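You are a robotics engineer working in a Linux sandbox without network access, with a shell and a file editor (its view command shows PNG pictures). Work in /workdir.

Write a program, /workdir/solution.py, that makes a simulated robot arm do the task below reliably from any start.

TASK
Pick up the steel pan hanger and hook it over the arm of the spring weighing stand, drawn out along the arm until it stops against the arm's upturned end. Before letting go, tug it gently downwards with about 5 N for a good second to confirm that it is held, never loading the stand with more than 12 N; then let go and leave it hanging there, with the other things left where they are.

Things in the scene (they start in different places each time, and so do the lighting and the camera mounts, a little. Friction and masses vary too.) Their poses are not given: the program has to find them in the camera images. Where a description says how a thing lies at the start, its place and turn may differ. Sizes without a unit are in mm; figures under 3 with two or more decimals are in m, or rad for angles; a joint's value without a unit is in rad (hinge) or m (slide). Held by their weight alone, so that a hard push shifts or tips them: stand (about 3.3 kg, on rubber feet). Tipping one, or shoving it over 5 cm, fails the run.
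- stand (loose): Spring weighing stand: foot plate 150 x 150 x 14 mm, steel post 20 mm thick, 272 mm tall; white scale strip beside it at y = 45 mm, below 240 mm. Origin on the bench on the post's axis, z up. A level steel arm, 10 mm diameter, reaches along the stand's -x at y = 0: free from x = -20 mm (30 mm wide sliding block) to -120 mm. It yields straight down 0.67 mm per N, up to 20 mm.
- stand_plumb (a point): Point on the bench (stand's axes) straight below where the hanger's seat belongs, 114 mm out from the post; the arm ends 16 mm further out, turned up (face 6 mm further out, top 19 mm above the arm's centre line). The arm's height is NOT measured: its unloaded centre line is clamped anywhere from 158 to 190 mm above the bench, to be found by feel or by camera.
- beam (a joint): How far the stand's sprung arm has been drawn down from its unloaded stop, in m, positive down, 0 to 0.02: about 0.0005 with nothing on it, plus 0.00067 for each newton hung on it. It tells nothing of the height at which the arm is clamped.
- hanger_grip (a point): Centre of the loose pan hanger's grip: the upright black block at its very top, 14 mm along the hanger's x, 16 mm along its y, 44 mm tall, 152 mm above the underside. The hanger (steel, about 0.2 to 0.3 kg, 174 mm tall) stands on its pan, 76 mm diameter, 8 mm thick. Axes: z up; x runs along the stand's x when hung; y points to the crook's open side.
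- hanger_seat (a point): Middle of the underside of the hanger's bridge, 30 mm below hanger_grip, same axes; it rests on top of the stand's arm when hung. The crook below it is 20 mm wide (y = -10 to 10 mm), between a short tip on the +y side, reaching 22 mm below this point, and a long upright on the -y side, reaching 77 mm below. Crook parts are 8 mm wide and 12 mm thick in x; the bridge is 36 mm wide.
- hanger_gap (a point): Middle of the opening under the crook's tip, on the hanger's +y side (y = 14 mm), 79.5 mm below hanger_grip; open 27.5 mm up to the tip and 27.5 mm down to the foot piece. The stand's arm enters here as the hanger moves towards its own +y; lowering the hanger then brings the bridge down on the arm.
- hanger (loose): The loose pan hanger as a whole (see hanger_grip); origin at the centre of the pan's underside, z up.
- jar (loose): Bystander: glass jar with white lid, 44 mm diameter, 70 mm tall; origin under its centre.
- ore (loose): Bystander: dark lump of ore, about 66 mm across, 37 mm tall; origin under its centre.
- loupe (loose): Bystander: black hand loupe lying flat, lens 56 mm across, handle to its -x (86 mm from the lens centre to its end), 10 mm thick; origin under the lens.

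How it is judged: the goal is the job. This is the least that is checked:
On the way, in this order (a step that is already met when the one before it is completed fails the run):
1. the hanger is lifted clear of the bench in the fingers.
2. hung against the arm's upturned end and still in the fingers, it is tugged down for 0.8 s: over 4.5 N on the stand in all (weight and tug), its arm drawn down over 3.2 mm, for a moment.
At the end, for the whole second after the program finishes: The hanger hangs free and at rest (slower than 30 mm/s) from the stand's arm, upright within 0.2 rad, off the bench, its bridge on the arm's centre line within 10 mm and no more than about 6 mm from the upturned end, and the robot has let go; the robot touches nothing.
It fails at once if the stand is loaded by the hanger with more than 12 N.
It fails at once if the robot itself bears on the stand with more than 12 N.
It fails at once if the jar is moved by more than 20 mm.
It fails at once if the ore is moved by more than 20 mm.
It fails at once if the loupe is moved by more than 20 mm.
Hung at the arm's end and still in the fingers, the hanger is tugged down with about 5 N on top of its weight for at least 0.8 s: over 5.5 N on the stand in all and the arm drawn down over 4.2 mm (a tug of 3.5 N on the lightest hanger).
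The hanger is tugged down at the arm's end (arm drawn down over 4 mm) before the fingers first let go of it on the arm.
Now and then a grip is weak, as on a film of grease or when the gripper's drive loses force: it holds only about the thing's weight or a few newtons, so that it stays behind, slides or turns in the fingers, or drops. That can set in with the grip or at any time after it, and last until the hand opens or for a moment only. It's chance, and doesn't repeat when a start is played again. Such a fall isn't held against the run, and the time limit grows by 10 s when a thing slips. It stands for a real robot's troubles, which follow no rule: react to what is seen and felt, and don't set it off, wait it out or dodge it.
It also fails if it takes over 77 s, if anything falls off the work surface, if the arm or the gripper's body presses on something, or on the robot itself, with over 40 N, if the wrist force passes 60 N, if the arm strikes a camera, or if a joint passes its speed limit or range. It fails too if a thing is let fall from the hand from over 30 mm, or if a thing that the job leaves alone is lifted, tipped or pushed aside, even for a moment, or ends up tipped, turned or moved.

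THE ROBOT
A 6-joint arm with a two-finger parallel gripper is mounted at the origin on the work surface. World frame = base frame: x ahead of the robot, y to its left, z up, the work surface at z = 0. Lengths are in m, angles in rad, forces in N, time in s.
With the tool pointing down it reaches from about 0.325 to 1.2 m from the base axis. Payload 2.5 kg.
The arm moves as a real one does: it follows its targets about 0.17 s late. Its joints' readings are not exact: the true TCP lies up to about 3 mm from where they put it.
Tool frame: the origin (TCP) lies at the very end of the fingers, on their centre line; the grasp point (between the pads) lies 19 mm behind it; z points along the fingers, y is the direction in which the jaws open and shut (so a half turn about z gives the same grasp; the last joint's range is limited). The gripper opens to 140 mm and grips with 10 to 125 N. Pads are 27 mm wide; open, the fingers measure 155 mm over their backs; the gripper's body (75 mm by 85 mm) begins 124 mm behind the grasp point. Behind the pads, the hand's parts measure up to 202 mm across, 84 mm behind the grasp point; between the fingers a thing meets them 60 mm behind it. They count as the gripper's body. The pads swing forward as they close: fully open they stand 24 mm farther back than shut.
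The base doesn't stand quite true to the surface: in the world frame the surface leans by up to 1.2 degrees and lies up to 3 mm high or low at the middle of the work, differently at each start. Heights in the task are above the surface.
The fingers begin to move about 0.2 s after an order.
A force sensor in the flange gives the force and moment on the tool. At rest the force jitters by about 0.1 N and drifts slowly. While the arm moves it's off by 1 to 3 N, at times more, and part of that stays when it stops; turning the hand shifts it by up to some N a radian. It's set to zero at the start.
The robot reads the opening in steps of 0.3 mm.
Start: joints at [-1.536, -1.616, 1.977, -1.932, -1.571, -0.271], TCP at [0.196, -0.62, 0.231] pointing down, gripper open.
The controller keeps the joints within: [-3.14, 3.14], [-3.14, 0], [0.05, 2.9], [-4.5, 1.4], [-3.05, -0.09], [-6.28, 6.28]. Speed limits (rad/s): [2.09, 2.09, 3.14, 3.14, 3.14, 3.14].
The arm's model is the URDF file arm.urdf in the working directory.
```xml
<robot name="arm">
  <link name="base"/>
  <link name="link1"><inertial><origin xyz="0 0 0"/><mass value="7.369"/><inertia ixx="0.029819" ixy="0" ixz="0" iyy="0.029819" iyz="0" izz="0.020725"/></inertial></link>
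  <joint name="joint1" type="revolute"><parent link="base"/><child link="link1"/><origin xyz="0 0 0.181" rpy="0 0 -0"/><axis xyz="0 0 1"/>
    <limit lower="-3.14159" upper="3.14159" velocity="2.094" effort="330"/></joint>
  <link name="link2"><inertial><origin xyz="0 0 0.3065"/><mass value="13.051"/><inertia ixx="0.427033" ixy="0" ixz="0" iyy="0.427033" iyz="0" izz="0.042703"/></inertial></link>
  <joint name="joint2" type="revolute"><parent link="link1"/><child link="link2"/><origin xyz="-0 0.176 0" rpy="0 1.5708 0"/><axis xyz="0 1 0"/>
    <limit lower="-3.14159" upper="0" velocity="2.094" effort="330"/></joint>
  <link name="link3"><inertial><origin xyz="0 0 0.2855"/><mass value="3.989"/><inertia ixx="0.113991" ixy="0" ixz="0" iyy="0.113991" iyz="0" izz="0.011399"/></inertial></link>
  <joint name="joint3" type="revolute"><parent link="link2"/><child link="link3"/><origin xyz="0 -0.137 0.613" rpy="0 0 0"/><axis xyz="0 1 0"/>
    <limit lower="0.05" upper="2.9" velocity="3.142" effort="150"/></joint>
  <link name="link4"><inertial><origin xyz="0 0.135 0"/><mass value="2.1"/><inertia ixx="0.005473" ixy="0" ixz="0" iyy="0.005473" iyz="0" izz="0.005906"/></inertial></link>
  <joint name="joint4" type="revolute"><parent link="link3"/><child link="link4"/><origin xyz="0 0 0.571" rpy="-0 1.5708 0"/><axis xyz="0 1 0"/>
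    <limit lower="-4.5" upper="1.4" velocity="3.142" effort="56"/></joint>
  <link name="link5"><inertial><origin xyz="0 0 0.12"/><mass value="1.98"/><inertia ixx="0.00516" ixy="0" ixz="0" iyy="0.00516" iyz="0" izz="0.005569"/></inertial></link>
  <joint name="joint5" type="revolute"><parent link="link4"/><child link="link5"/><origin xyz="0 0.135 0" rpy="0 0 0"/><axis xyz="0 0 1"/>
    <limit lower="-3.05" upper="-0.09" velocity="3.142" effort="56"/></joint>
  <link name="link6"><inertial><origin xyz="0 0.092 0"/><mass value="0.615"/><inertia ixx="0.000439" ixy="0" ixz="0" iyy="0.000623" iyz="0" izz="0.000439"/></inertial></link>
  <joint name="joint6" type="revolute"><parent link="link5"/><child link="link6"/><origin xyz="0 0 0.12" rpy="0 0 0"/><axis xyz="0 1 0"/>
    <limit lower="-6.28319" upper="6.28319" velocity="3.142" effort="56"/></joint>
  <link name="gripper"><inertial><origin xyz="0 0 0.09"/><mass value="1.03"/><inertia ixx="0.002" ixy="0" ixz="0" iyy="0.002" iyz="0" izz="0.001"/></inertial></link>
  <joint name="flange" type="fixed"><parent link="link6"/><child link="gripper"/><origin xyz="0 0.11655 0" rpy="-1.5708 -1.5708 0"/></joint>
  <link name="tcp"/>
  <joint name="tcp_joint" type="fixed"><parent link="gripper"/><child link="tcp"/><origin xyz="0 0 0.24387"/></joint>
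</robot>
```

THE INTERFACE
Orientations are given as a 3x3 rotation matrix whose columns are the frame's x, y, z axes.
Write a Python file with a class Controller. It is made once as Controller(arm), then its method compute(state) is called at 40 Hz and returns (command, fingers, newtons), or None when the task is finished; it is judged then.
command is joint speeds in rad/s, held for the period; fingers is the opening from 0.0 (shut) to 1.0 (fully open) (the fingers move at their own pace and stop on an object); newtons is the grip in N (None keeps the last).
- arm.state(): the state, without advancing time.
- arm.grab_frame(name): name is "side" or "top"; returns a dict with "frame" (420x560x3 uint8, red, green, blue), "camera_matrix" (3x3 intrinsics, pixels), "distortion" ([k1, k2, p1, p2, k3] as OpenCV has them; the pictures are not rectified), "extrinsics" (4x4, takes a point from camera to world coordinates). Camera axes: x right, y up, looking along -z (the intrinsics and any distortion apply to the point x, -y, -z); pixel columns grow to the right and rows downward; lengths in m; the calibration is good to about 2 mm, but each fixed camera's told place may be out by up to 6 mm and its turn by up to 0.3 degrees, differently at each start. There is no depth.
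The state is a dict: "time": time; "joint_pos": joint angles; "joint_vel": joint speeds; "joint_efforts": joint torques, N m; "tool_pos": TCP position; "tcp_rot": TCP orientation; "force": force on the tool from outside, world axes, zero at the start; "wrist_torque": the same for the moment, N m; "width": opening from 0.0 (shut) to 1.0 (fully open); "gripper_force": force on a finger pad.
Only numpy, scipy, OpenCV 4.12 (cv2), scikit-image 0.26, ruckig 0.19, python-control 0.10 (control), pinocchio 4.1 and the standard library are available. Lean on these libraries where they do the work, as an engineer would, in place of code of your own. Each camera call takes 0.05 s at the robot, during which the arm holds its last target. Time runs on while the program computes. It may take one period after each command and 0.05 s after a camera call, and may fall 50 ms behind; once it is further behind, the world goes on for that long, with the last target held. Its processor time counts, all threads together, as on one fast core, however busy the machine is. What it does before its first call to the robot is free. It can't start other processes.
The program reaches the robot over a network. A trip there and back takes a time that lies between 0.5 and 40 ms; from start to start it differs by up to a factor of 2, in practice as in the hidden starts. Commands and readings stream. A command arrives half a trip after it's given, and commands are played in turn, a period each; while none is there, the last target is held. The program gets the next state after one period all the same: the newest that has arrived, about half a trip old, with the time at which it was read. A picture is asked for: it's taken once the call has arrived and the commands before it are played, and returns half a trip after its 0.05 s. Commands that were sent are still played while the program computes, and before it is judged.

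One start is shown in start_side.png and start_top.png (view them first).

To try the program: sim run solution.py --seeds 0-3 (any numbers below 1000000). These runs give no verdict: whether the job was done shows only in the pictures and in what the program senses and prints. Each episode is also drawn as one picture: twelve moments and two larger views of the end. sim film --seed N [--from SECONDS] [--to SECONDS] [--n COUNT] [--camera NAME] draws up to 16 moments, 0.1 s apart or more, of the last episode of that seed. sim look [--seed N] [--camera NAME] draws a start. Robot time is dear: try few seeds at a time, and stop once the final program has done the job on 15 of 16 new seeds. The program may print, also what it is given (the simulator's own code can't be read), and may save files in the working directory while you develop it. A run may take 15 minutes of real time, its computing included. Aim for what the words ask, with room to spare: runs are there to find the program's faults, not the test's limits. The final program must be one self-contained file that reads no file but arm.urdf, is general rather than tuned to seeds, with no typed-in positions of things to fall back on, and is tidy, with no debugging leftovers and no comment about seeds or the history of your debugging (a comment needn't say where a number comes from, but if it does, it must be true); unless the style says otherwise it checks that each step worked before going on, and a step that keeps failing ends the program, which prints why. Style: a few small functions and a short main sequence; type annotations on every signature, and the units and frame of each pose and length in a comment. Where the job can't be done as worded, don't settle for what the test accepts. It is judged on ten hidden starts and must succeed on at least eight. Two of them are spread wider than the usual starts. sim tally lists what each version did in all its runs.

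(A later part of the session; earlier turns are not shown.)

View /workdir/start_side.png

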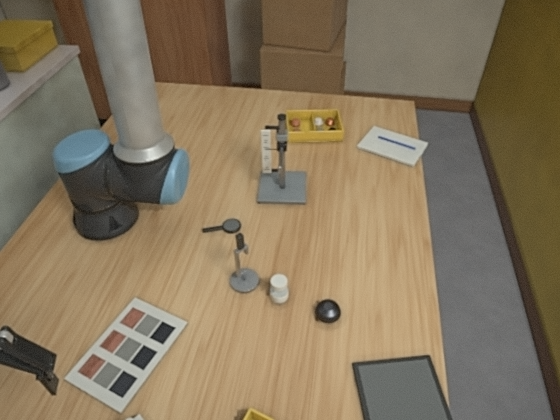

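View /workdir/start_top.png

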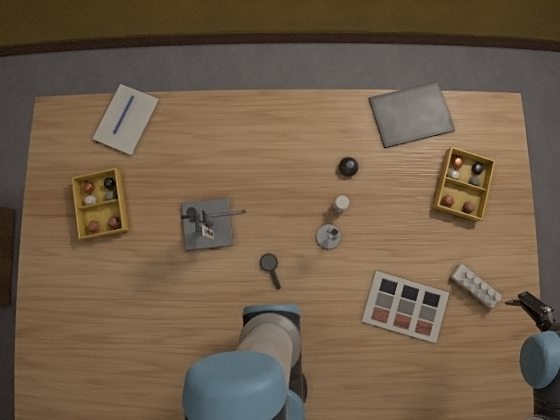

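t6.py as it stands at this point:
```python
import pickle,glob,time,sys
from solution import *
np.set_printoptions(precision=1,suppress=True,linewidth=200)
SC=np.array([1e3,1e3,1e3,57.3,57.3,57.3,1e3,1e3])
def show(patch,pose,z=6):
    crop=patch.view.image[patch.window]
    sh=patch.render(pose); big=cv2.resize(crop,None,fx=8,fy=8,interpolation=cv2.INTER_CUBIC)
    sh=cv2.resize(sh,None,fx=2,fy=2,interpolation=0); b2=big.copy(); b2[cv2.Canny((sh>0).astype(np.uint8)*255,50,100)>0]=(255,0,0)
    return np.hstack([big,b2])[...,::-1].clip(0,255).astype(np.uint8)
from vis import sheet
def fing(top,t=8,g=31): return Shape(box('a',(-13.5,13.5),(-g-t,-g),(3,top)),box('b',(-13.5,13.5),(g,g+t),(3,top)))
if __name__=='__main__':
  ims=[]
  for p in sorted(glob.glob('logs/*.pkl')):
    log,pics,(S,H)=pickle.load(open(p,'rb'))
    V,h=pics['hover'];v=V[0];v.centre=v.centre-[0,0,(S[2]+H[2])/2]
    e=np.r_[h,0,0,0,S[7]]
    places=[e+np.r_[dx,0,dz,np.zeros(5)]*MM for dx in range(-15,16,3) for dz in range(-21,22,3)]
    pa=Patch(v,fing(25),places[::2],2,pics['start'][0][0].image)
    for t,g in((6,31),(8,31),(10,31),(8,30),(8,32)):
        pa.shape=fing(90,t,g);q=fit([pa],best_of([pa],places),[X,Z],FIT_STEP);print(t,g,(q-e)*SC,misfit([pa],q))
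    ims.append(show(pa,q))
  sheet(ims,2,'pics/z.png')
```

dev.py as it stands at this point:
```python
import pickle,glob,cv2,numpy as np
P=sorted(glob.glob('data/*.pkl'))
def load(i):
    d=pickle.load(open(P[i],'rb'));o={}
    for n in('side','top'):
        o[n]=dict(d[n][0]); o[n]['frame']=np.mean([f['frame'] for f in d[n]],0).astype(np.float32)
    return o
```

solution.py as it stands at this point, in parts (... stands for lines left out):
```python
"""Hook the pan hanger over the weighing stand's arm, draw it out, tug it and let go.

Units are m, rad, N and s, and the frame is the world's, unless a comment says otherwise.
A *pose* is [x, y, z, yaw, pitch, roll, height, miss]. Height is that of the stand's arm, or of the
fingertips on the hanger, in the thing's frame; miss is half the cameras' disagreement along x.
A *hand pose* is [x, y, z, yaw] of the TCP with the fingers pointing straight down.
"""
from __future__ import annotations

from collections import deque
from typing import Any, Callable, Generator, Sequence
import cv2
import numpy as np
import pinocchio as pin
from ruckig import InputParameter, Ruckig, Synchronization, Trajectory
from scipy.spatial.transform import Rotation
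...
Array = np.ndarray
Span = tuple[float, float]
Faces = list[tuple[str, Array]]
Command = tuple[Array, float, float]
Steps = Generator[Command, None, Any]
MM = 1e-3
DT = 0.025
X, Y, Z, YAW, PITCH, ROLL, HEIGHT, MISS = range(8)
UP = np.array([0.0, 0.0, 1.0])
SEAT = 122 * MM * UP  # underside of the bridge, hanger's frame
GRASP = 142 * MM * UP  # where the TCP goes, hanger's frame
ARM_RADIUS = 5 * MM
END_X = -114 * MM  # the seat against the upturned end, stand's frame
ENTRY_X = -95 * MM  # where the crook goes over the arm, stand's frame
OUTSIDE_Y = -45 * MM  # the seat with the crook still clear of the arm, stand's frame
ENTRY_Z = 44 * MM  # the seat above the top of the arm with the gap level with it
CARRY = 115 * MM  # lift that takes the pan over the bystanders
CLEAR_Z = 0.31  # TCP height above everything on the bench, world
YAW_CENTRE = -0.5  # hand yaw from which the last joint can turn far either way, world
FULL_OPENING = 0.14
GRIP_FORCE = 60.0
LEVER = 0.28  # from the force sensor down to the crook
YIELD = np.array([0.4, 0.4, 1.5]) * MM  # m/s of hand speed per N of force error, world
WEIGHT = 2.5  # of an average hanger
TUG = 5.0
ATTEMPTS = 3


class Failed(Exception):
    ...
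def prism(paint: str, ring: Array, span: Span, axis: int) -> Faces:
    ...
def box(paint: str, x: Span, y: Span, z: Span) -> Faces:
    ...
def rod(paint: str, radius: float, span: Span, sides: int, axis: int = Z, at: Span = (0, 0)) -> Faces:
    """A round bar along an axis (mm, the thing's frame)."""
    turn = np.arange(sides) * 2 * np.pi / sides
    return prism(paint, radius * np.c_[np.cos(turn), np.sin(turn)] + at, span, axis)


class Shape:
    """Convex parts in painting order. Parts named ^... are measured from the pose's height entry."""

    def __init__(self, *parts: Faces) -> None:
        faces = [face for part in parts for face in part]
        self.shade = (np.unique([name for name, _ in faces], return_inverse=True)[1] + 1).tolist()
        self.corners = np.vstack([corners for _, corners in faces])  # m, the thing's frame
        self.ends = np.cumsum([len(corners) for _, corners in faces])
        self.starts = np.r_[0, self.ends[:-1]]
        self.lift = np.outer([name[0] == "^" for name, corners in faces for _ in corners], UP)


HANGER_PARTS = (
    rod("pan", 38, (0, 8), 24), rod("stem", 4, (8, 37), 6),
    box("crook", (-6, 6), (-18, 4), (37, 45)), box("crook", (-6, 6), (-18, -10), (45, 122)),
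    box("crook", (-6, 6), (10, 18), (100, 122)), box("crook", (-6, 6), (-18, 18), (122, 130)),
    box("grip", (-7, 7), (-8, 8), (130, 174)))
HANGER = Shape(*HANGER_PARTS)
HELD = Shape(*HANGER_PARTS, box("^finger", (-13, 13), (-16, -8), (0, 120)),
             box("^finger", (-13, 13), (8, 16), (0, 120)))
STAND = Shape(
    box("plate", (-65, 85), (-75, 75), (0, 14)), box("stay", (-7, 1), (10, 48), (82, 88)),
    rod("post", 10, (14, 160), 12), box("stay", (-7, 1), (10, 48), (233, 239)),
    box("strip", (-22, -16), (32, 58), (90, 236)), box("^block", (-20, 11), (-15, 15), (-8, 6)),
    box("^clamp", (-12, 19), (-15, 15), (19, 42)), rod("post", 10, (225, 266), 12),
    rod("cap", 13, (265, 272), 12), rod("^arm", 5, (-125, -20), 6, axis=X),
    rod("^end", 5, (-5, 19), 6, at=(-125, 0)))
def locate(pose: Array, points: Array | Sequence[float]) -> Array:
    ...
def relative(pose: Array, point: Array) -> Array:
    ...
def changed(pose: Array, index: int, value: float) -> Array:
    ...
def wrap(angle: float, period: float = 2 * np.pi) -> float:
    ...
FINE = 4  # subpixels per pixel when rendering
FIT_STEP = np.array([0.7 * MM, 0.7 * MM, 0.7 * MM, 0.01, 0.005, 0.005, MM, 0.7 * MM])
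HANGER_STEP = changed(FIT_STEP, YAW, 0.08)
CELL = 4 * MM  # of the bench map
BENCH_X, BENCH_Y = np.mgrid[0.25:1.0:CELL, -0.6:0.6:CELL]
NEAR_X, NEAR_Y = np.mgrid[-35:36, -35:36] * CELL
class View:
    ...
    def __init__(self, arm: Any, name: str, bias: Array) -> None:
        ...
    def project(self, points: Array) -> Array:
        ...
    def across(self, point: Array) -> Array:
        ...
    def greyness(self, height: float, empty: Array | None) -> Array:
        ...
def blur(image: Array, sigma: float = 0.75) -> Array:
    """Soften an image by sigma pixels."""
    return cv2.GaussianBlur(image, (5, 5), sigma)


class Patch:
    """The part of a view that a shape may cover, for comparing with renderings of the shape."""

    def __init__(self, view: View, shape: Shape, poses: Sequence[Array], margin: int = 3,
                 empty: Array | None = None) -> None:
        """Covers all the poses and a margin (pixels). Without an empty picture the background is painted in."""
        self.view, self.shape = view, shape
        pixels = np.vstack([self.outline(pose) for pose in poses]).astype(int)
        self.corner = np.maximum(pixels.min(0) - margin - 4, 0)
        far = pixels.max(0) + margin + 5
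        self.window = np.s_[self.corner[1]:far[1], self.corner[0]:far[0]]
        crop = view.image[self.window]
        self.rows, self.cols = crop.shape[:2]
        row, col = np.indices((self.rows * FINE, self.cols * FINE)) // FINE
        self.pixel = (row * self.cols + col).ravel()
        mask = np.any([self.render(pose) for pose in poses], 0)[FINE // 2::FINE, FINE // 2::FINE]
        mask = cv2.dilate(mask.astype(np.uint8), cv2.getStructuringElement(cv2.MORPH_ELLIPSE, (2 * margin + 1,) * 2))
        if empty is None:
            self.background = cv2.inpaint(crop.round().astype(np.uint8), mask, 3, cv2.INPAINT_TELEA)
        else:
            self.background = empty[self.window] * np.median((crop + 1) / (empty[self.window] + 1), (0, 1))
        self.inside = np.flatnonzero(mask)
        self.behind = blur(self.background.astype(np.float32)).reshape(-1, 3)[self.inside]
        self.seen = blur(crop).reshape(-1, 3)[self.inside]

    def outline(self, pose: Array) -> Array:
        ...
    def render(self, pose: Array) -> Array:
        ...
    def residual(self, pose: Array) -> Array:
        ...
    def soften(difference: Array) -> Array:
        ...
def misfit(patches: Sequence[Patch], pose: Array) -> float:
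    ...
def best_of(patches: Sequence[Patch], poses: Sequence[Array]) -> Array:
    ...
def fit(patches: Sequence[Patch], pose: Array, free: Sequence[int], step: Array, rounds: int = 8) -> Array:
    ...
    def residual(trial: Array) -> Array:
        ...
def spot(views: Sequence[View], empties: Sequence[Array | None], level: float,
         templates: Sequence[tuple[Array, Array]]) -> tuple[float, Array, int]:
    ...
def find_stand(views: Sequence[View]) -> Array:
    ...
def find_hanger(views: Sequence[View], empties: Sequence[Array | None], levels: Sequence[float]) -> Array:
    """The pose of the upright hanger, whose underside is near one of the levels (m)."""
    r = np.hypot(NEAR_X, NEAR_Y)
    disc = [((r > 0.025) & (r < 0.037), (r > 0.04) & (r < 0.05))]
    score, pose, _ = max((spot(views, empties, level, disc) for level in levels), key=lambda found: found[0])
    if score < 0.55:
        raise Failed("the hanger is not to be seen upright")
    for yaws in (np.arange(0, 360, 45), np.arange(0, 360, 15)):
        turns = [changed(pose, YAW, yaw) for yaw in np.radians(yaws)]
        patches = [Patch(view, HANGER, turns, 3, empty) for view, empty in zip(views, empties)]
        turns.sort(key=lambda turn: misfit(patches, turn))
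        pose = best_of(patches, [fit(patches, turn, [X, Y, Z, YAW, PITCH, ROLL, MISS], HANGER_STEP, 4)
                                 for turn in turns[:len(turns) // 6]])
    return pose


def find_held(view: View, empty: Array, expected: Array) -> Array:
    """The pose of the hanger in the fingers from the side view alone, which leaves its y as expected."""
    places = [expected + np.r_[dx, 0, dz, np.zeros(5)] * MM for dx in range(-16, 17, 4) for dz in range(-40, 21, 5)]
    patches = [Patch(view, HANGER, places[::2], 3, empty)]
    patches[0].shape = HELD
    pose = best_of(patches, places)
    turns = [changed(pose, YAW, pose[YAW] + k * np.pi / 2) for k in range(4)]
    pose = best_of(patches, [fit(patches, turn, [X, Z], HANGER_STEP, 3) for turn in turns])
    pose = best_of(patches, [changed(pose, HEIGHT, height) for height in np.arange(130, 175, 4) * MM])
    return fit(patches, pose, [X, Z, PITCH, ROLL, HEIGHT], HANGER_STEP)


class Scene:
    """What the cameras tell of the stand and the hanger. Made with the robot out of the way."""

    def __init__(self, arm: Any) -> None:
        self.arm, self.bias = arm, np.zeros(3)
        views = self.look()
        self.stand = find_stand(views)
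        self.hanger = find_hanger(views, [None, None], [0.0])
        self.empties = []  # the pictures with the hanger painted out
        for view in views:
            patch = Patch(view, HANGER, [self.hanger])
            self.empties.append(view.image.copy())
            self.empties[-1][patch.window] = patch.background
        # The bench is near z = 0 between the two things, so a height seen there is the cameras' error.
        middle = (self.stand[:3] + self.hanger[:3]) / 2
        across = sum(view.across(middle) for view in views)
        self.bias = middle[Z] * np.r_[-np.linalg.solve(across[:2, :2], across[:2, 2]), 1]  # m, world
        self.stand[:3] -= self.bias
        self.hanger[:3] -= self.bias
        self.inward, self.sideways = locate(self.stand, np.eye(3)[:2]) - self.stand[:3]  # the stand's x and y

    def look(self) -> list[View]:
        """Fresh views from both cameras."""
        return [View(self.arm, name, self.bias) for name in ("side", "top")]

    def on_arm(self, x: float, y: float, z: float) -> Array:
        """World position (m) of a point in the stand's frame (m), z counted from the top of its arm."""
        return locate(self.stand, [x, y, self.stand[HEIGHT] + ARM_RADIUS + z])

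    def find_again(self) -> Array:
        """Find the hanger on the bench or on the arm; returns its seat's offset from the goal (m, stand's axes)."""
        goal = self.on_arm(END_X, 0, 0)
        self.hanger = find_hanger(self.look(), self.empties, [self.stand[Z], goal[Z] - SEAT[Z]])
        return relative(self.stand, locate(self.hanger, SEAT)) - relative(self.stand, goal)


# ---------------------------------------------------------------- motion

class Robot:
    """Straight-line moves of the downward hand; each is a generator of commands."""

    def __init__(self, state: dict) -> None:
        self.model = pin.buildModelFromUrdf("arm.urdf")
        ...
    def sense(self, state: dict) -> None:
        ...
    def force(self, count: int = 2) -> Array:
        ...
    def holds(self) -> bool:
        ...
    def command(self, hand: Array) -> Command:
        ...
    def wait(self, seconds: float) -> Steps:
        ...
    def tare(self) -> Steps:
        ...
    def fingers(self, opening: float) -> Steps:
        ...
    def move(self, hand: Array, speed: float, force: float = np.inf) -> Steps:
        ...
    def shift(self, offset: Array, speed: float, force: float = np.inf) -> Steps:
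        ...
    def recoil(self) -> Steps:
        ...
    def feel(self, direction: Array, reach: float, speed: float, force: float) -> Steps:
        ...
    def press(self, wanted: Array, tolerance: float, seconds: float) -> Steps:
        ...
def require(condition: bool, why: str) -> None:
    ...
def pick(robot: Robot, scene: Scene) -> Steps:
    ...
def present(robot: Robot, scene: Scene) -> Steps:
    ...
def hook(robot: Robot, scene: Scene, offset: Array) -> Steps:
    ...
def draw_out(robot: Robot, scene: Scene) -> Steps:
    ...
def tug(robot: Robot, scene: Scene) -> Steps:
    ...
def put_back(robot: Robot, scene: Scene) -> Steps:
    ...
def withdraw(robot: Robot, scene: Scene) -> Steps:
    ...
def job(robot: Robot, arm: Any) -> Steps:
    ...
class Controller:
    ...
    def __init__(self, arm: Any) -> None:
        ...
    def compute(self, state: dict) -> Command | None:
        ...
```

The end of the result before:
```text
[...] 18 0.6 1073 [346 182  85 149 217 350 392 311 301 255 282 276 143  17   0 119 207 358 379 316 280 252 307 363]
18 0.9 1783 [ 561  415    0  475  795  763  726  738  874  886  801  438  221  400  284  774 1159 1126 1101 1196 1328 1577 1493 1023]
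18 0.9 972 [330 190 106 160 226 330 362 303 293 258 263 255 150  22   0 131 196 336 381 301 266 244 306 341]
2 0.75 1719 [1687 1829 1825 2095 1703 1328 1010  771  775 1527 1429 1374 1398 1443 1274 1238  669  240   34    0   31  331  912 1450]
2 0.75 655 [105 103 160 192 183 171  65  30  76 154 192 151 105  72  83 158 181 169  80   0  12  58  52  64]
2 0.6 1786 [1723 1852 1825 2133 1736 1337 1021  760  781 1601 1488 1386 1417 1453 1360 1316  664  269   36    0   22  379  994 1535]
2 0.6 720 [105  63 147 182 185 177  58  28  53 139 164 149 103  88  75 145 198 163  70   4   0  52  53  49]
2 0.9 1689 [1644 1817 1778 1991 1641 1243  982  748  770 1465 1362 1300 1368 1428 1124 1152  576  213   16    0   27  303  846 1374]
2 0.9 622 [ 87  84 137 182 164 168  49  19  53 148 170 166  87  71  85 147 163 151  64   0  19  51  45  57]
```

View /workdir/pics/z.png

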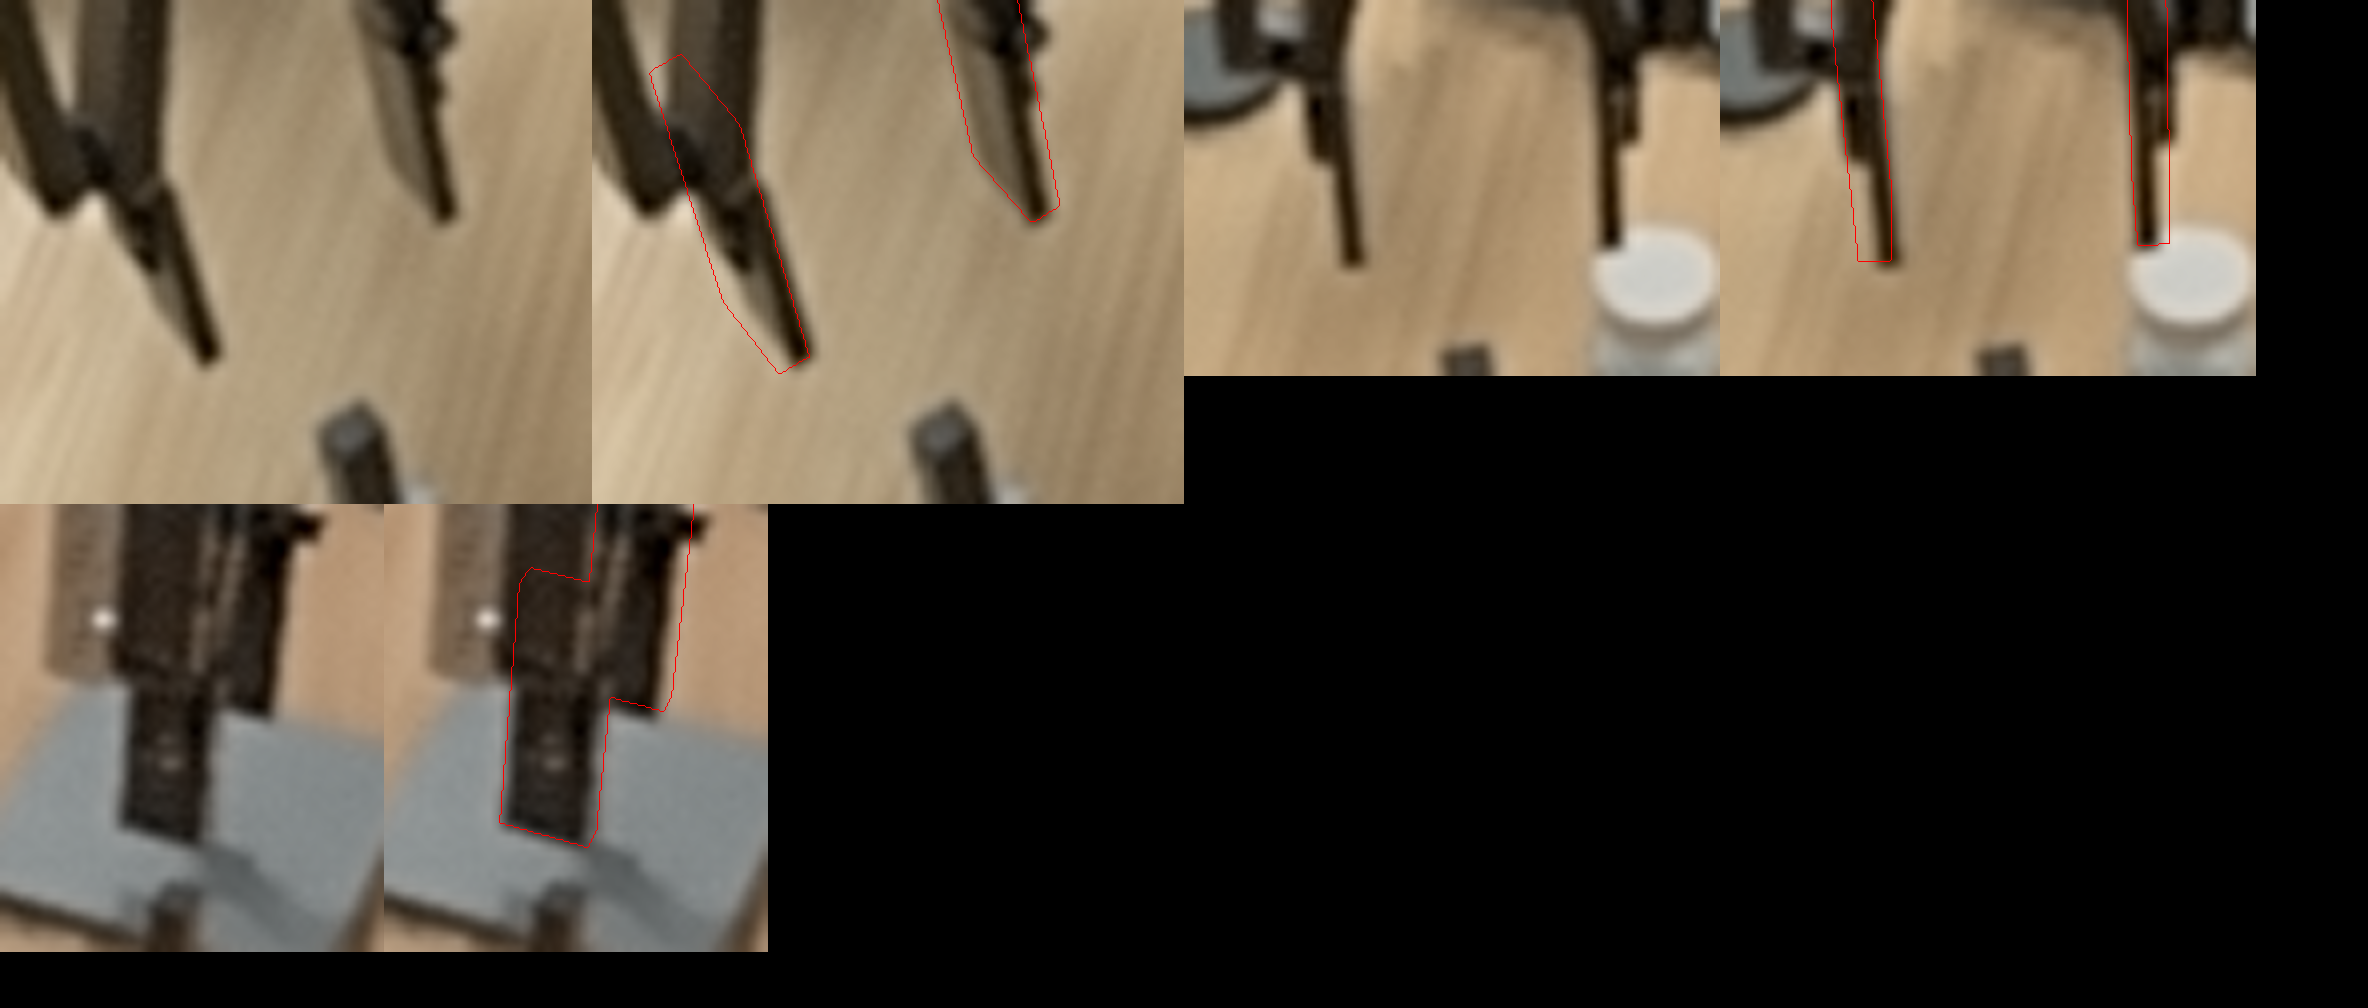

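```bash
cd /workdir; cat > t8.py <<'E'
from t6 import *
ims=[]
for p in sorted(glob.glob('logs/*.pkl')):
    log,pics,(S,H)=pickle.load(open(p,'rb'));em=pics['start'][0][0].image
    print(p,S*SC,H*SC)
    for n in('closed','via','end','free'):
        V,h=pics[n];v=V[0];v.centre=v.centre-[0,0,(S[2]+H[2])/2]
        if n=='free': h=pics['end'][1]
        e=np.r_[h[:3]-GRASP,S[3] if n!='closed' else H[3],0,0,.142,S[7]]
        if n=='closed': e[Z]-=.0
        q=find_held(v,em if n!='closed' else None,e);print(n,h*SC[:4],(q-e)*SC)
        pa=Patch(v,HANGER,[e+np.eye(8)[2]*k for k in(-.01,.04)],8,em);pa.shape=HELD if n!='free' else HANGER;ims.append(cv2.resize(show(pa,q),(480,480)))
sheet(ims,4,'pics/z.png')
E
OMP_NUM_THREADS=1 python t8.py
```

View /workdir/pics/z.png

```text
logs/1799220010_8199.pkl [610.9 158.8 -17.  107.1   0.    0.8 174.    1. ] [ 450.  -332.9  -15.2  315.8    0.1   -1.     0.    -0.3]
closed [ 450.8 -326.6  142.9  -44.2] [ 0.5  0.  -6.8  0.  -1.4 -0.4 26.3  0. ]
via [705.7  -4.1 237.5 107.1] [-3.3  0.  21.5  0.   0.7  1.6 13.7  0. ]
end [648.2  34.4 191.9 107.1] [-1.4  0.  20.9  0.  -1.2  0.3 14.9  0. ]
free [648.2  34.4 191.9 107.1] [-0.8  0.  16.3  0.   2.6 -0.8 55.8  0. ]
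logs/1799220027_8201.pkl [512.5 104.9   1.5  77.6  -0.6  -0.2 177.   -0. ] [ 519.8 -249.    -1.   283.8    0.4    0.8    0.     0.8]
closed [ 518.1 -250.5  140.7  -76.2] [ 6.4  0.   5.1  0.   0.4 -0.1  0.2  0. ]
via [515.7 -87.6 241.5  77.6] [ 8.5  0.  -0.9  0.   0.5 -1.7  2.2  0. ]
end [480.  -10.  205.   77.6] [ 9.1  0.  -0.8  0.   0.7 -1.5  3.1  0. ]
free [480.  -10.  205.   77.6] [ 9.6  0.   0.9  0.  -0.9  0.2 83.   0. ]
logs/1799220041_8195.pkl [669.9 216.9   4.4  74.7  -0.1  -0.1 183.   -3.7] [669.1  -5.9   0.7 165.3  -0.8  -0.3   0.   -3. ]
closed [671.7  -7.2 140.1 -14.7] [-1.3  0.   1.1  0.  -1.3 -1.1  2.8  0. ]
via [ 664.7   26.4  249.5 -105.3] [ 1.4  0.   3.   0.   0.3 -0.  19.2  0. ]
end [ 637.1  103.   210.  -105.3] [ 1.4  0.   3.5  0.   0.6 -0.4 11.4  0. ]
free [ 637.1  103.   210.  -105.3] [ 0.6  0.   0.9  0.   1.   1.2 61.   0. ]
```

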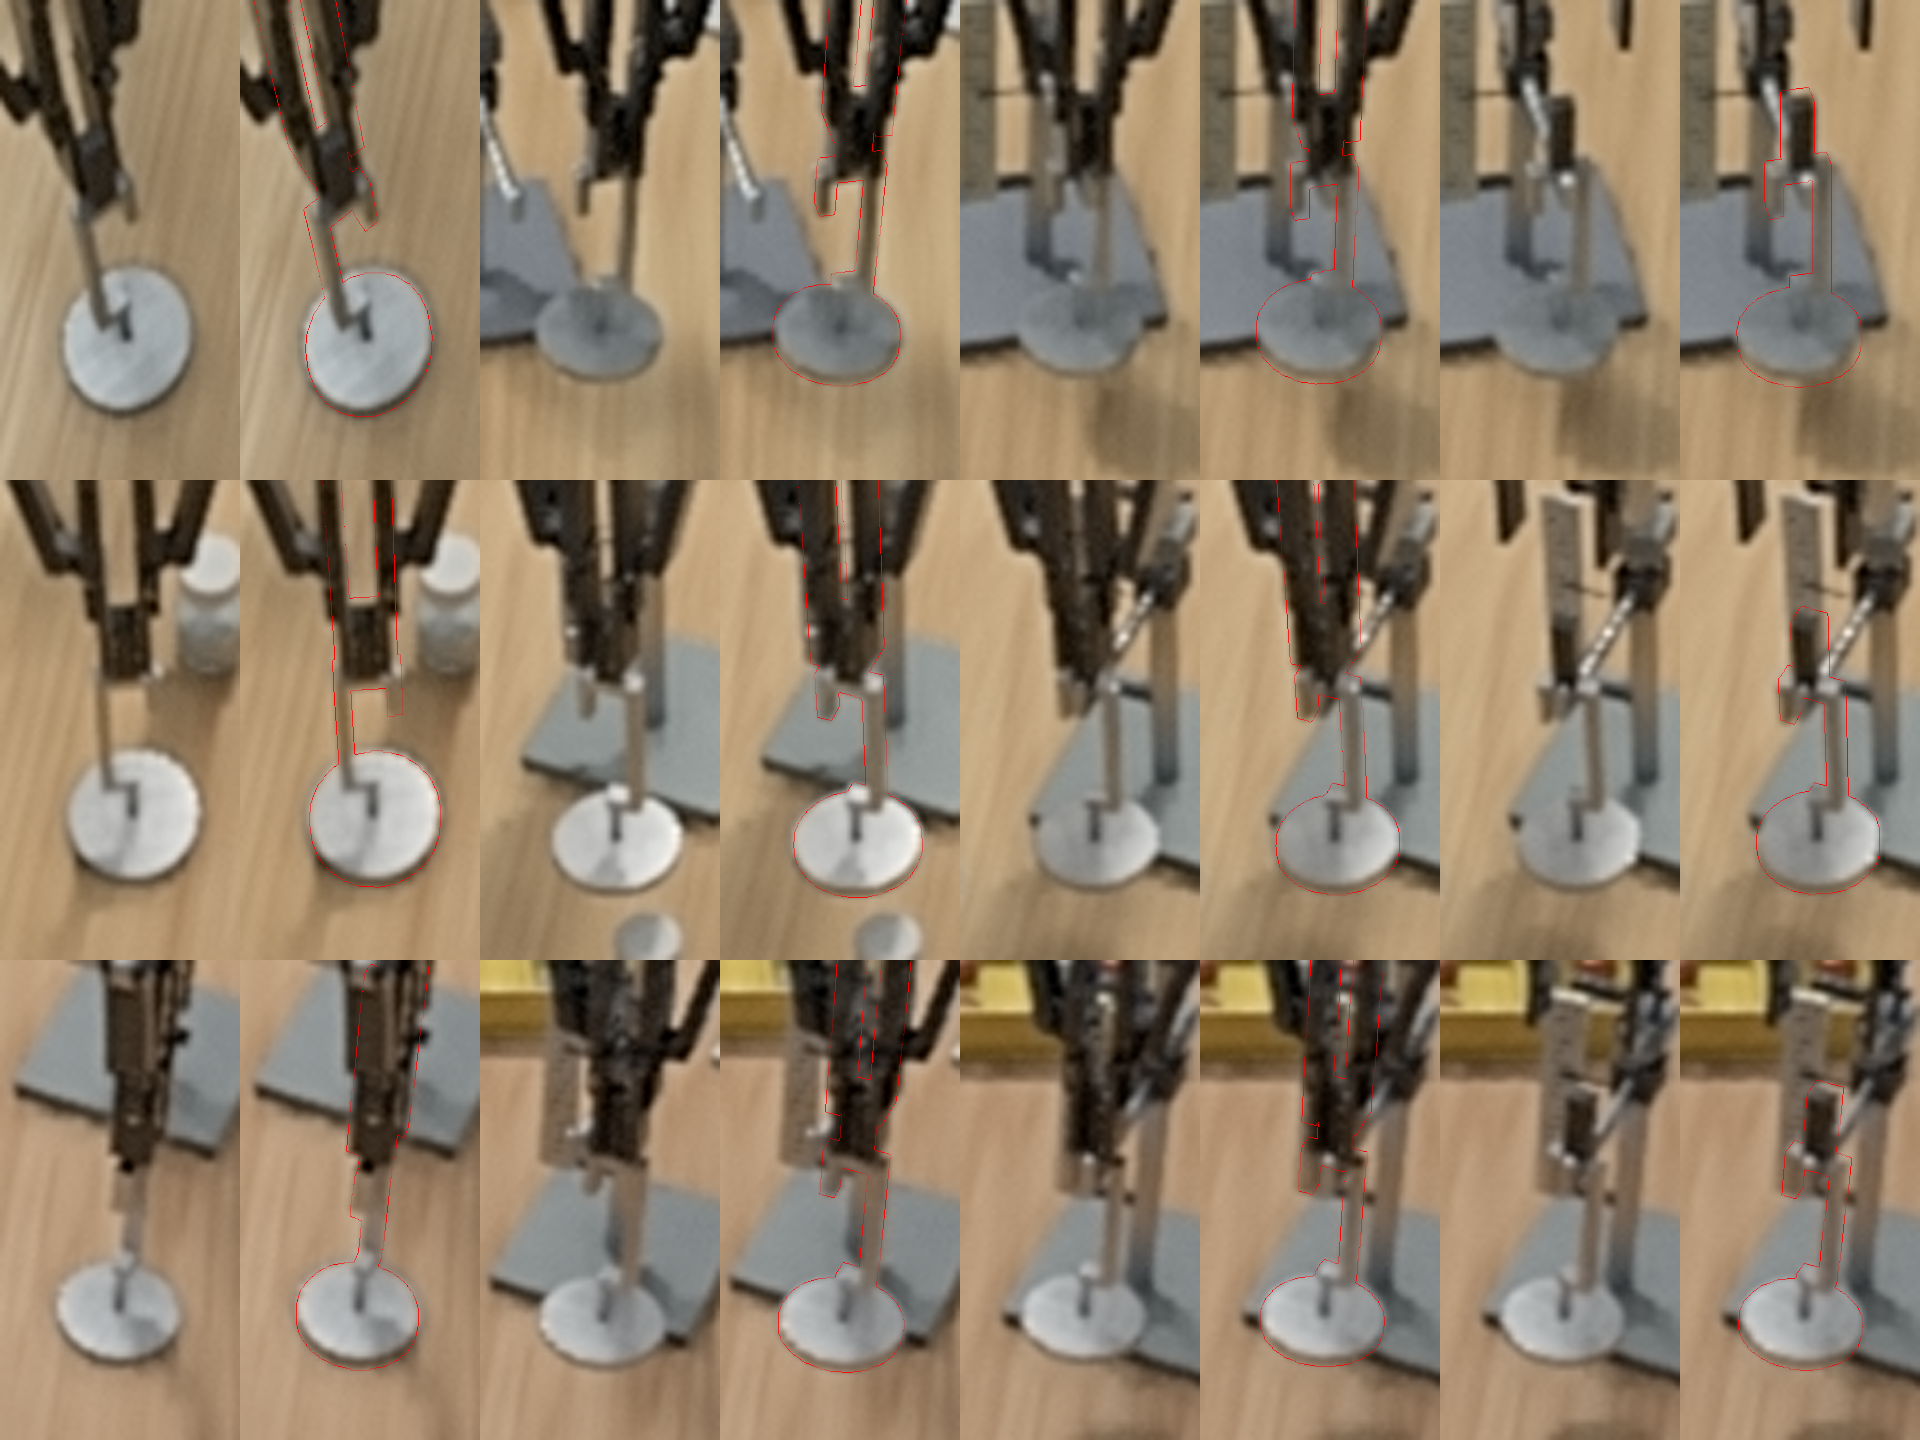

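```bash
cd /workdir; python - <<'E'
s=open('solution.py').read()
def rep(a,b):
    global s
    assert s.count(a)==1,(s.count(a),a); s=s.replace(a,b)
def between(a,b,new):
    global s
    i=s.index(a);j=s.index(b,i); s=s[:i]+new+s[j:]
between('HELD = Shape','STAND = Shape','''HELD = Shape(*HANGER_PARTS, box("pad", (-13, 13), (-15, -8), (142, 260)), box("pad", (-13, 13), (8, 15), (142, 260)))
PADS, PAD_TIPS = (Shape(*(box("pad", (-13.5, 13.5), y, (1, top)) for y in ((-28.5, -22), (22, 28.5))))
                  for top in (120, 22))  # open by OPENING, from the TCP up
''')
rep("Parts named ^... are measured from the pose's height entry.","Parts named ^... are measured from the height of the stand's arm.")
rep('''Height is that of the stand's arm, or of the
fingertips on the hanger, in the thing's frame; miss is half the cameras' disagreement along x.''','''Height is that of the stand's arm above the
bench, unused for other things; miss is half the two cameras' disagreement along x.''')
rep("FULL_OPENING = 0.14\n","FULL_OPENING = 0.14\nOPENING = 44 * MM  # of the fingers round the hanger's grip\n")
rep('''margin: int = 3,
                 empty: Array | None = None) -> None:
        """Covers all the poses and a margin (pixels). Without an empty picture the background is painted in."""
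        self.view, self.shape = view, shape''','''margin: int = 3,
                 empty: Array | None = None, whole: Shape | None = None) -> None:
        """Covers the shape in all the poses, and a margin (pixels).

        Without an empty picture the background is painted in. If the shape is only part of what is
        seen there, the whole is rendered in its place.
        """
        self.view, self.shape = view, shape''')
rep('''        self.seen = blur(crop).reshape(-1, 3)[self.inside]
''','''        self.seen = blur(crop).reshape(-1, 3)[self.inside]
        self.shape = whole or shape
''')
between("    for yaws in (np.arange(0, 360, 45)","def find_held",'''    for spacing, tries, margin in ((45, 1, 3), (15, 8, 2)):
        turns = [changed(pose, YAW, yaw) for yaw in np.radians(np.arange(0, 360, spacing))]
        patches = [Patch(view, HANGER, turns, margin, empty) for view, empty in zip(views, empties)]
        turns.sort(key=lambda turn: misfit(patches, turn))
        pose = best_of(patches, [fit(patches, turn, [X, Y, Z, YAW, PITCH, ROLL, MISS], HANGER_STEP, 4)
                                 for turn in turns[:tries]])
    return pose


def around(pose: Array, xs: range, zs: range) -> list[Array]:
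    """Copies of a pose on a grid of offsets along x and z (mm, world)."""
    return [pose + np.r_[x, 0, z, np.zeros(5)] * MM for x in xs for z in zs]


def find_fingers(view: View, empty: Array, expected: Array) -> Array:
    """The pose of the open fingers from the side view alone, which leaves its y as expected."""
    places = around(expected, range(-16, 17, 2), range(-24, 25, 4))
    pose = best_of([Patch(view, PAD_TIPS, places[::3], 2, empty, PADS)], places)
    for _ in range(2):
        patches = [Patch(view, PAD_TIPS, around(pose, range(1), range(-12, 1, 4)), 2, empty, PADS)]
        pose = fit(patches, best_of(patches, around(pose, range(-2, 3, 2), range(-10, 11, 2))), [X, Z], FIT_STEP)
    return pose


''')
between("    places = [expected + np.r_[dx","class Scene",'''    places = around(expected, range(-12, 13, 4), range(-40, 16, 5))
    pose = best_of([Patch(view, HANGER, places, 3, empty, HELD)], places)
    turns = [changed(pose, YAW, pose[YAW] + k * np.pi / 2) for k in range(4)]
    patches = [Patch(view, HANGER, turns, 4, empty, HELD)]
    pose = best_of(patches, [fit(patches, turn, [X, Z, ROLL], HANGER_STEP, 3) for turn in turns])
    return fit(patches, pose, [X, Z, PITCH, ROLL], HANGER_STEP, 4)


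''')
between("        # The bench is near z = 0","        self.inward,","")
between("    def on_arm(","# ---------------------------------------------------------------- motion",'''    def calibrate(self, hand: Array) -> None:
        """Bring the cameras into line with the robot, whose open fingers are at this hand pose."""
        side, top = self.look()
        seen = find_fingers(side, self.empties[0], np.r_[hand, 0, 0, 0, self.stand[MISS]])
        # Depth in the side view is settled by the top camera, and by the bench being near z = 0 mid-work.
        bench = (self.stand[:3] + self.hanger[:3]) / 2
        weights = side.across(hand[:3]), top.across(bench) / 5 ** 2, np.outer(UP, UP) / 2.5 ** 2
        self.bias = np.linalg.solve(sum(weights), weights[0] @ (seen - np.r_[hand, np.zeros(4)])[:3] + weights[2] @ bench)
        self.stand[:3] -= self.bias
        self.hanger[:3] -= self.bias

    def on_arm(self, x: float, y: float, z: float) -> Array:
        """World position (m) of a point in the stand's frame (m), z counted from the top of its arm."""
        return locate(self.stand, [x, y, self.stand[HEIGHT] + ARM_RADIUS + z])

    def find_again(self) -> None:
        """Find the hanger anew, on the bench or on the arm."""
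        levels = self.stand[Z], self.on_arm(END_X, 0, 0)[Z] - SEAT[Z]
        self.hanger = find_hanger(self.look(), self.empties, levels)

    def from_goal(self) -> Array:
        """Where the hanger's seat was last seen, from its place at the arm's end (m, stand's axes)."""
        return relative(self.stand, locate(self.hanger, SEAT)) - relative(self.stand, self.on_arm(END_X, 0, 0))

    def hung(self) -> bool:
        """Whether the hanger was last seen on the arm."""
        x, y, z = self.from_goal()
        return bool(-10 * MM < x < 0.1 and abs(y) < 10 * MM and abs(z) < 12 * MM)


''')
rep('''        self.inward, self.sideways''','''        self.eye = views[0].centre  # m, world
        self.inward, self.sideways''')
between("def pick(","class Controller",'''def show_fingers(robot: Robot, scene: Scene) -> Steps:
    """Hold the fingers above the hanger, edge-on to the side camera, and calibrate on them."""
    above = locate(scene.hanger, GRASP) + CARRY * UP
    x, y, _ = scene.eye - above
    robot.opening = OPENING
    yield from robot.move(np.r_[above, np.arctan2(y, x)], 0.45)
    yield from robot.wait(0.35)
    scene.calibrate(robot.hand)


def grasp(robot: Robot, scene: Scene) -> Steps:
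    """Shut the fingers on the hanger's grip, across its y."""
    x, y, _ = scene.from_goal()
    require(scene.hung() or np.hypot(min(x + 16 * MM, 0), y) > 38 * MM, "the hanger stands too close under the arm")
    hand = np.r_[locate(scene.hanger, GRASP), YAW_CENTRE + wrap(scene.hanger[YAW] - YAW_CENTRE, np.pi)]
    yield from robot.move(changed(hand, Z, max(robot.hand[Z], hand[Z] + 50 * MM)), 0.45)
    yield from robot.move(hand, 0.15)
    yield from robot.wait(0.1)
    yield from robot.fingers(0.0)
    require(robot.holds(), "the fingers did not shut on the hanger's grip")


def carry(robot: Robot, scene: Scene) -> Steps:
    """Lift the hanger, bring it before the stand and check it; returns the TCP's offset from the seat (m, world)."""
    yield from robot.shift(UP * CARRY, 0.15)
    robot.way_back = [robot.hand]
    require(robot.holds(), "the hanger stayed behind")
    yaw = robot.hand[YAW] + wrap(scene.stand[YAW] - scene.hanger[YAW])
    for _ in range(2):
        yield from robot.move(np.r_[scene.on_arm(-0.19, OUTSIDE_Y, ENTRY_Z) + GRASP - SEAT, yaw], 0.2)
        robot.way_back[1:] = [robot.hand]
        yield from robot.tare()
        require(robot.holds(), "the hanger was dropped on the way")
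        expected = np.r_[robot.hand[:3] - GRASP, scene.stand[YAW], 0, 0, 0, scene.stand[MISS]]
        held = find_held(View(scene.arm, "side", scene.bias), scene.empties[0], expected)
        turn = abs(wrap(held[YAW] - expected[YAW]))
        if turn < 3.0:
            break
        yaw -= np.pi * np.sign(yaw - YAW_CENTRE)  # it was picked up back to front
    require(turn < 0.1 and max(abs(held[PITCH]), abs(held[ROLL])) < 0.2, "the hanger is turned in the fingers")
    offset = robot.hand[:3] - locate(held, SEAT)
    require(offset[Z] < GRASP[Z] - SEAT[Z] + 14 * MM, "the hanger has slid down in the fingers")
    return offset


def hook(robot: Robot, scene: Scene, offset: Array) -> Steps:
    """Pass the gap over the arm and centre the crook on it by touch. Offset: TCP from seat (m, world)."""
    for y, speed, limit in ((OUTSIDE_Y, 0.15, np.inf), (-3 * MM, 0.05, 3.0)):
        yield from robot.move(np.r_[scene.on_arm(ENTRY_X, y, ENTRY_Z) + offset, robot.hand[YAW]], speed, limit)
        robot.way_back.append(robot.hand)
        require(robot.holds(), "the hanger was dropped beside the arm")
    yield from robot.wait(0.2)
    require((yield from robot.feel(scene.sideways, 20 * MM, 6 * MM, 0.7)), "the upright did not meet the arm")
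    yield from robot.shift(-4.5 * MM * scene.sideways, 0.04)
    robot.way_back[-1] = robot.hand


def lower(robot: Robot) -> Steps:
    """Bring the bridge down on the arm."""
    yield from robot.tare()
    require((yield from robot.feel(-UP, ENTRY_Z + 20 * MM, 14 * MM, 3.0)), "the bridge did not meet the arm")
    yield from robot.wait(0.3)
    require(robot.holds() and robot.force(6)[Z] > 1.0, "the hanger does not bear on the arm")


def draw_out(robot: Robot, scene: Scene) -> Steps:
    """Take the weight off the arm and draw the hanger along it to the upturned end."""
    yield from robot.shift(4 * MM * UP, 0.04)
    yield from robot.wait(0.2)
    stopped = yield from robot.feel(-scene.inward, ENTRY_X - END_X + 20 * MM, 5 * MM, 1.5)
    require(stopped and robot.holds(), "the hanger did not stop against the arm's end")


def tug(robot: Robot, scene: Scene) -> Steps:
    """Pull down for over a second, keeping to the end, then leave the arm just the hanger's weight."""
    held = yield from robot.press(UP * (WEIGHT + TUG) + 0.5 * scene.inward, 1.0, 1.4)
    require(held and robot.holds(), "the arm did not take the tug")
    require((yield from robot.press(UP * WEIGHT, 0.8, 0.4)), "the tug could not be eased off")


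def put_back(robot: Robot, scene: Scene) -> Steps:
    """If the hanger was carried off and is still in the fingers, retrace the way and stand it where it was."""
    if not robot.way_back:
        return
    for leg, hand in reversed(list(enumerate(robot.way_back))):
        if robot.holds():
            yield from robot.move(changed(hand, YAW, robot.hand[YAW]), 0.2 if leg < 2 else 0.05)
    if robot.holds():
        yield from robot.move(changed(robot.hand, Z, scene.hanger[Z] + GRASP[Z] + 35 * MM), 0.15)
        yield from robot.tare()
        yield from robot.feel(-UP, 50 * MM, 12 * MM, 2.5)


def withdraw(robot: Robot) -> Steps:
    """Let go, rise clear and go back out of the cameras' way."""
    yield from robot.fingers(OPENING)
    yield from robot.move(changed(robot.hand, Z, max(robot.hand[Z], CLEAR_Z)), 0.2)
    robot.way_back = []
    yield from robot.move(changed(robot.home, Z, CLEAR_Z), 0.5)
    yield from robot.wait(0.3)


def job(robot: Robot, arm: Any) -> Steps:
    """The main sequence, begun again from a fresh look whenever a step fails."""
    scene = Scene(arm)
    yield from show_fingers(robot, scene)
    for _ in range(ATTEMPTS):
        trouble = None
        try:
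            yield from grasp(robot, scene)
            if scene.hung():
                yield from robot.shift(8 * MM * UP, 0.04)
            else:
                yield from hook(robot, scene, (yield from carry(robot, scene)))
            yield from lower(robot)
            yield from draw_out(robot, scene)
            yield from tug(robot, scene)
        except Failed as why:
            trouble = why
            print(f"{robot.state['time']:.1f} s: {why}")
            yield from put_back(robot, scene)
        yield from withdraw(robot)
        scene.find_again()
        if not trouble and scene.hung() and scene.from_goal()[X] < 7 * MM:
            print("The hanger hangs at the arm's end.")
            return
    raise Failed(trouble or "the hanger does not hang at the arm's end")


''')
open('solution.py','w').write(s)
E
cat > dbg_tail.py <<'E'


import os,pickle,time as _t
np.set_printoptions(precision=1,suppress=True,linewidth=200)
SC=np.array([1e3,1e3,1e3,57.3,57.3,57.3,1e3,1e3])
REC={'pics':[],'log':[]}
def _wrapf(name):
    f=globals()[name]
    def g(view,empty,e):
        p=f(view,empty,e); print(name,(p-e)*SC); REC['pics'].append((name,dict(view.__dict__),empty,e,p)); return p
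    globals()[name]=g
_wrapf('find_held');_wrapf('find_fingers')
_cal=Scene.calibrate
def cal(s,h): _cal(s,h); print('bias',s.bias*1e3,'stand',s.stand*SC,'hanger',s.hanger*SC); REC['scene']=s
Scene.calibrate=cal
_fa=Scene.find_again
def fa(s):
    try: _fa(s); print('again',s.from_goal()*1e3,s.hanger*SC)
    finally: REC['pics'].append(('again',[dict(v.__dict__) for v in s.look()],s.empties,s.stand,s.hanger))
Scene.find_again=fa
_sp=spot
def spot(*a):
    r=_sp(*a); print('  spot',round(r[0],2),end=';'); return r
_feel=Robot.feel
def feel(s,d,reach,v,f):
    h=s.hand.copy(); r=yield from _feel(s,d,reach,v,f); print('feel',d,r,round((s.hand-h)[:3]@d*1e3,1),s.force()); return r
Robot.feel=feel
_press=Robot.press
def press(s,w,tol,sec):
    h=s.hand.copy();t=s.state['time']; r=yield from _press(s,w,tol,sec); print('press',r,(s.hand-h)[:3]*1e3,s.force(8),round(s.state['time']-t,1)); return r
Robot.press=press
_C=Controller
class Controller(_C):
    low=False;pk=0
    def compute(s,st):
        c=_C.compute(s,st)
        g=s.steps.gi_yieldfrom; tag=g.__name__ if g else ''
        REC['log'].append((tag,s.robot.hand.copy(),dict(st)))
        if tag in('hook','lower','draw_out','tug'): s.pk=max(s.pk,np.linalg.norm(s.robot.force(1)))
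        low=s.robot.opening==0 and tag not in('grasp',) and st['gripper_force']<40
        if low!=s.low: print('GRIPFORCE',round(st['time'],2),tag,st['gripper_force'],st['width']*140); s.low=low
        if c is None:
            n=f'logs/{int(_t.time())}_{os.getpid()}.pkl'; print('peak',round(s.pk,1),n); REC.pop('scene',0); pickle.dump((REC['log'],REC['pics']),open(n,'wb'))
        return c
E
mkdir -p logs0; mv logs/* logs0/; cat solution.py dbg_tail.py > dbg.py; OMP_NUM_THREADS=1 python - <<'E'
import pickle,glob
from solution import *
class A:
    def __init__(s,p): s.d=pickle.load(open(p,'rb'));s.k=0
    def grab_frame(s,n): s.k+=1;return s.d[n][s.k%4]
print([round(Scene(A(p)).hanger[3]*57.3) for p in sorted(glob.glob('data/*.pkl'))])
E
sim run dbg.py --seeds 1-4
```

```text
[166, 284, 290, 300, 63, 27, 154, 98, 206, 345, 242, 210, -18, 314, 185, 117, 29, 116, 30, 316]
seed 1: ran (35.23 s, 2.36 s of it while the program computed)
  peaks (forces smoothed over 0.04 s; joint_speed as a share of its limit): {'wrist_N': 4.15, 'joint_speed': 0.4}
  printed:
      spot 0.94;  spot 0.87;find_fingers [ 0.2  0.  -3.6  0.   0.   0.   0.   0. ]
    bias [ -3.3   7.1 -14. ] stand [614.1 152.1  -3.1 106.9  -0.2   0.8 174.    0.8] hanger [ 453.5 -339.8   -1.3  315.7    0.1   -0.9    0.    -0.5]
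    find_held [3.2 0.  2.7 0.  2.2 0.7 0.  0. ]
    feel [-1.  -0.3  0. ] True 7.7 [ 2.1  0.5 -0.1]
    feel [-0. -0. -1.] True 49.5 [-1.   0.1  4. ]
    feel [ 0.3 -1.  -0. ] True 18.1 [-0.7  2.5  0. ]
    press True [-0.6  0.2 -7.4] [-0.3  0.4  7.2] 2.6
    press True [0.2 0.1 3.5] [0.5 0.2 2.6] 1.1
      spot 0.64;  spot 0.74;again [-0.8  2.1 -6.4] [647.8  41.   47.2  96.8   0.4   0.1   0.    1.6]
    The hanger hangs at the arm's end.
    peak 7.7 logs/1799221021_18355.pkl
seed 2: ran (34.61 s, 2.52 s of it while the program computed)
  peaks (forces smoothed over 0.04 s; joint_speed as a share of its limit): {'wrist_N': 4.54, 'joint_speed': 0.47}
  printed:
      spot 0.92;  spot 0.87;find_fingers [6.  0.  3.6 0.  0.  0.  0.  0. ]
    bias [5.  2.8 0.3] stand [507.5 102.7   1.   77.6  -0.7  -0.1 177.8  -0.1] hanger [ 514.8 -251.6   -1.4  283.8    0.3    0.8    0.     0.8]
    find_held [ 0.4  0.  -6.3  0.   1.9 -1.3  0.   0. ]
    feel [-1.   0.2 -0. ] True 11.6 [ 1.9 -0.8  0.5]
    feel [-0. -0. -1.] True 50.5 [-1.1  0.4  4.1]
    feel [-0.2 -1.  -0. ] True 12.2 [0.7 2.8 0.3]
    press True [-0.5  0.3 -7.2] [-0.   0.5  7.4] 2.6
    press True [0.3 0.1 3.6] [ 0.4 -0.1  2.8] 1.3
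      spot 0.51;  spot 0.73;again [-0.2  0.9 -1. ] [481.3  -8.5  59.4  77.5  -1.    0.2   0.    2.1]
    The hanger hangs at the arm's end.
    peak 7.9 logs/1799221018_18361.pkl
seed 3: ran (35.15 s, 3.06 s of it while the program computed)
  peaks (forces smoothed over 0.04 s; joint_speed as a share of its limit): {'wrist_N': 4.61, 'joint_speed': 0.5}
  printed:
      spot 0.93;  spot 0.88;find_fingers [ 2.  0. -2.  0.  0.  0.  0.  0.]
    bias [ 1.7  1.  -2.9] stand [635.9 131.2   1.4  95.4   0.7  -0.9 162.    0.6] hanger [485.2 -71.2  -1.7 289.4  -0.6   1.2   0.    1.6]
    find_held [-0.6  0.  -8.3  0.   1.5  0.   0.   0. ]
    feel [-1.  -0.1 -0. ] True 7.7 [ 1.7  0.1 -0.2]
    feel [-0. -0. -1.] True 54.1 [-0.7  0.1  4.2]
    feel [ 0.1 -1.   0. ] True 9.0 [-0.2  3.1  0.5]
    press True [-0.5  0.4 -7.7] [-0.1  0.4  7.4] 2.7
    press True [0.2 0.1 3.6] [0.4 0.2 2.5] 1.2
      spot 0.68;  spot 0.76;again [-0.3  4.9 -2.2] [643.5  18.   45.7 107.1   1.   -1.9   0.    2.1]
    The hanger hangs at the arm's end.
    peak 7.8 logs/1799221020_18359.pkl
seed 4: ran (64.17 s, 3.84 s of it while the program computed)
  peaks (forces smoothed over 0.04 s; joint_speed as a share of its limit): {'wrist_N': 10.63, 'joint_speed': 0.58}
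  printed:
      spot 0.93;  spot 0.91;find_fingers [-4.  0.  0.  0.  0.  0.  0.  0.]
    bias [-3.4 -1.9  1.6] stand [588.5 206.4  -0.   77.3   0.6   0.8 180.7   0.1] hanger [484.3   5.2   0.3  91.5   0.1   0.9   0.    0.5]
    find_held [-2.7  0.  -0.1  0.   1.   0.6  0.   0. ]
    feel [-1.   0.2  0. ] True 5.6 [ 1.4 -0.3  0.3]
    feel [-0. -0. -1.] True 31.9 [-6.2  1.6  2.5]
    18.2 s: the hanger does not bear on the arm
    feel [-0. -0. -1.] True 34.6 [-0.8  1.7 11.1]
      spot 0.88;  spot 0.45;again [-105.6   58.2  -67.7] [483.6   5.8  -1.1  39.3   0.7   0.6   0.   -0.2]
    find_held [ 0.6  0.  -1.   0.   1.6 -1.2  0.   0. ]
    feel [-1.   0.2  0. ] True 10.1 [ 2.1 -0.8 -0.6]
    feel [-0. -0. -1.] True 53.0 [-0.8 -0.1  3.8]
    feel [-0.2 -1.   0. ] True 15.9 [ 0.7  2.9 -0.7]
    press True [-0.5  0.2 -8.1] [0.  0.5 7.4] 2.8
    press True [0.3 0.2 3.6] [ 0.6 -0.   2.7] 1.2
      spot 0.42;  spot 0.67;again [ 1.4  2.1 -6. ] [563.6  98.3  58.8  90.   -0.    0.4   0.    0.8]
    The hanger hangs at the arm's end.
    peak 8.1 logs/1799221083_18357.pkl
seed 1 drawn, picture: /workdir/pics/film_27_1.png
seed 2 drawn, picture: /workdir/pics/film_27_2.png
seed 3 drawn, picture: /workdir/pics/film_27_3.png
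seed 4 drawn, picture: /workdir/pics/film_27_4.png
4 run
```

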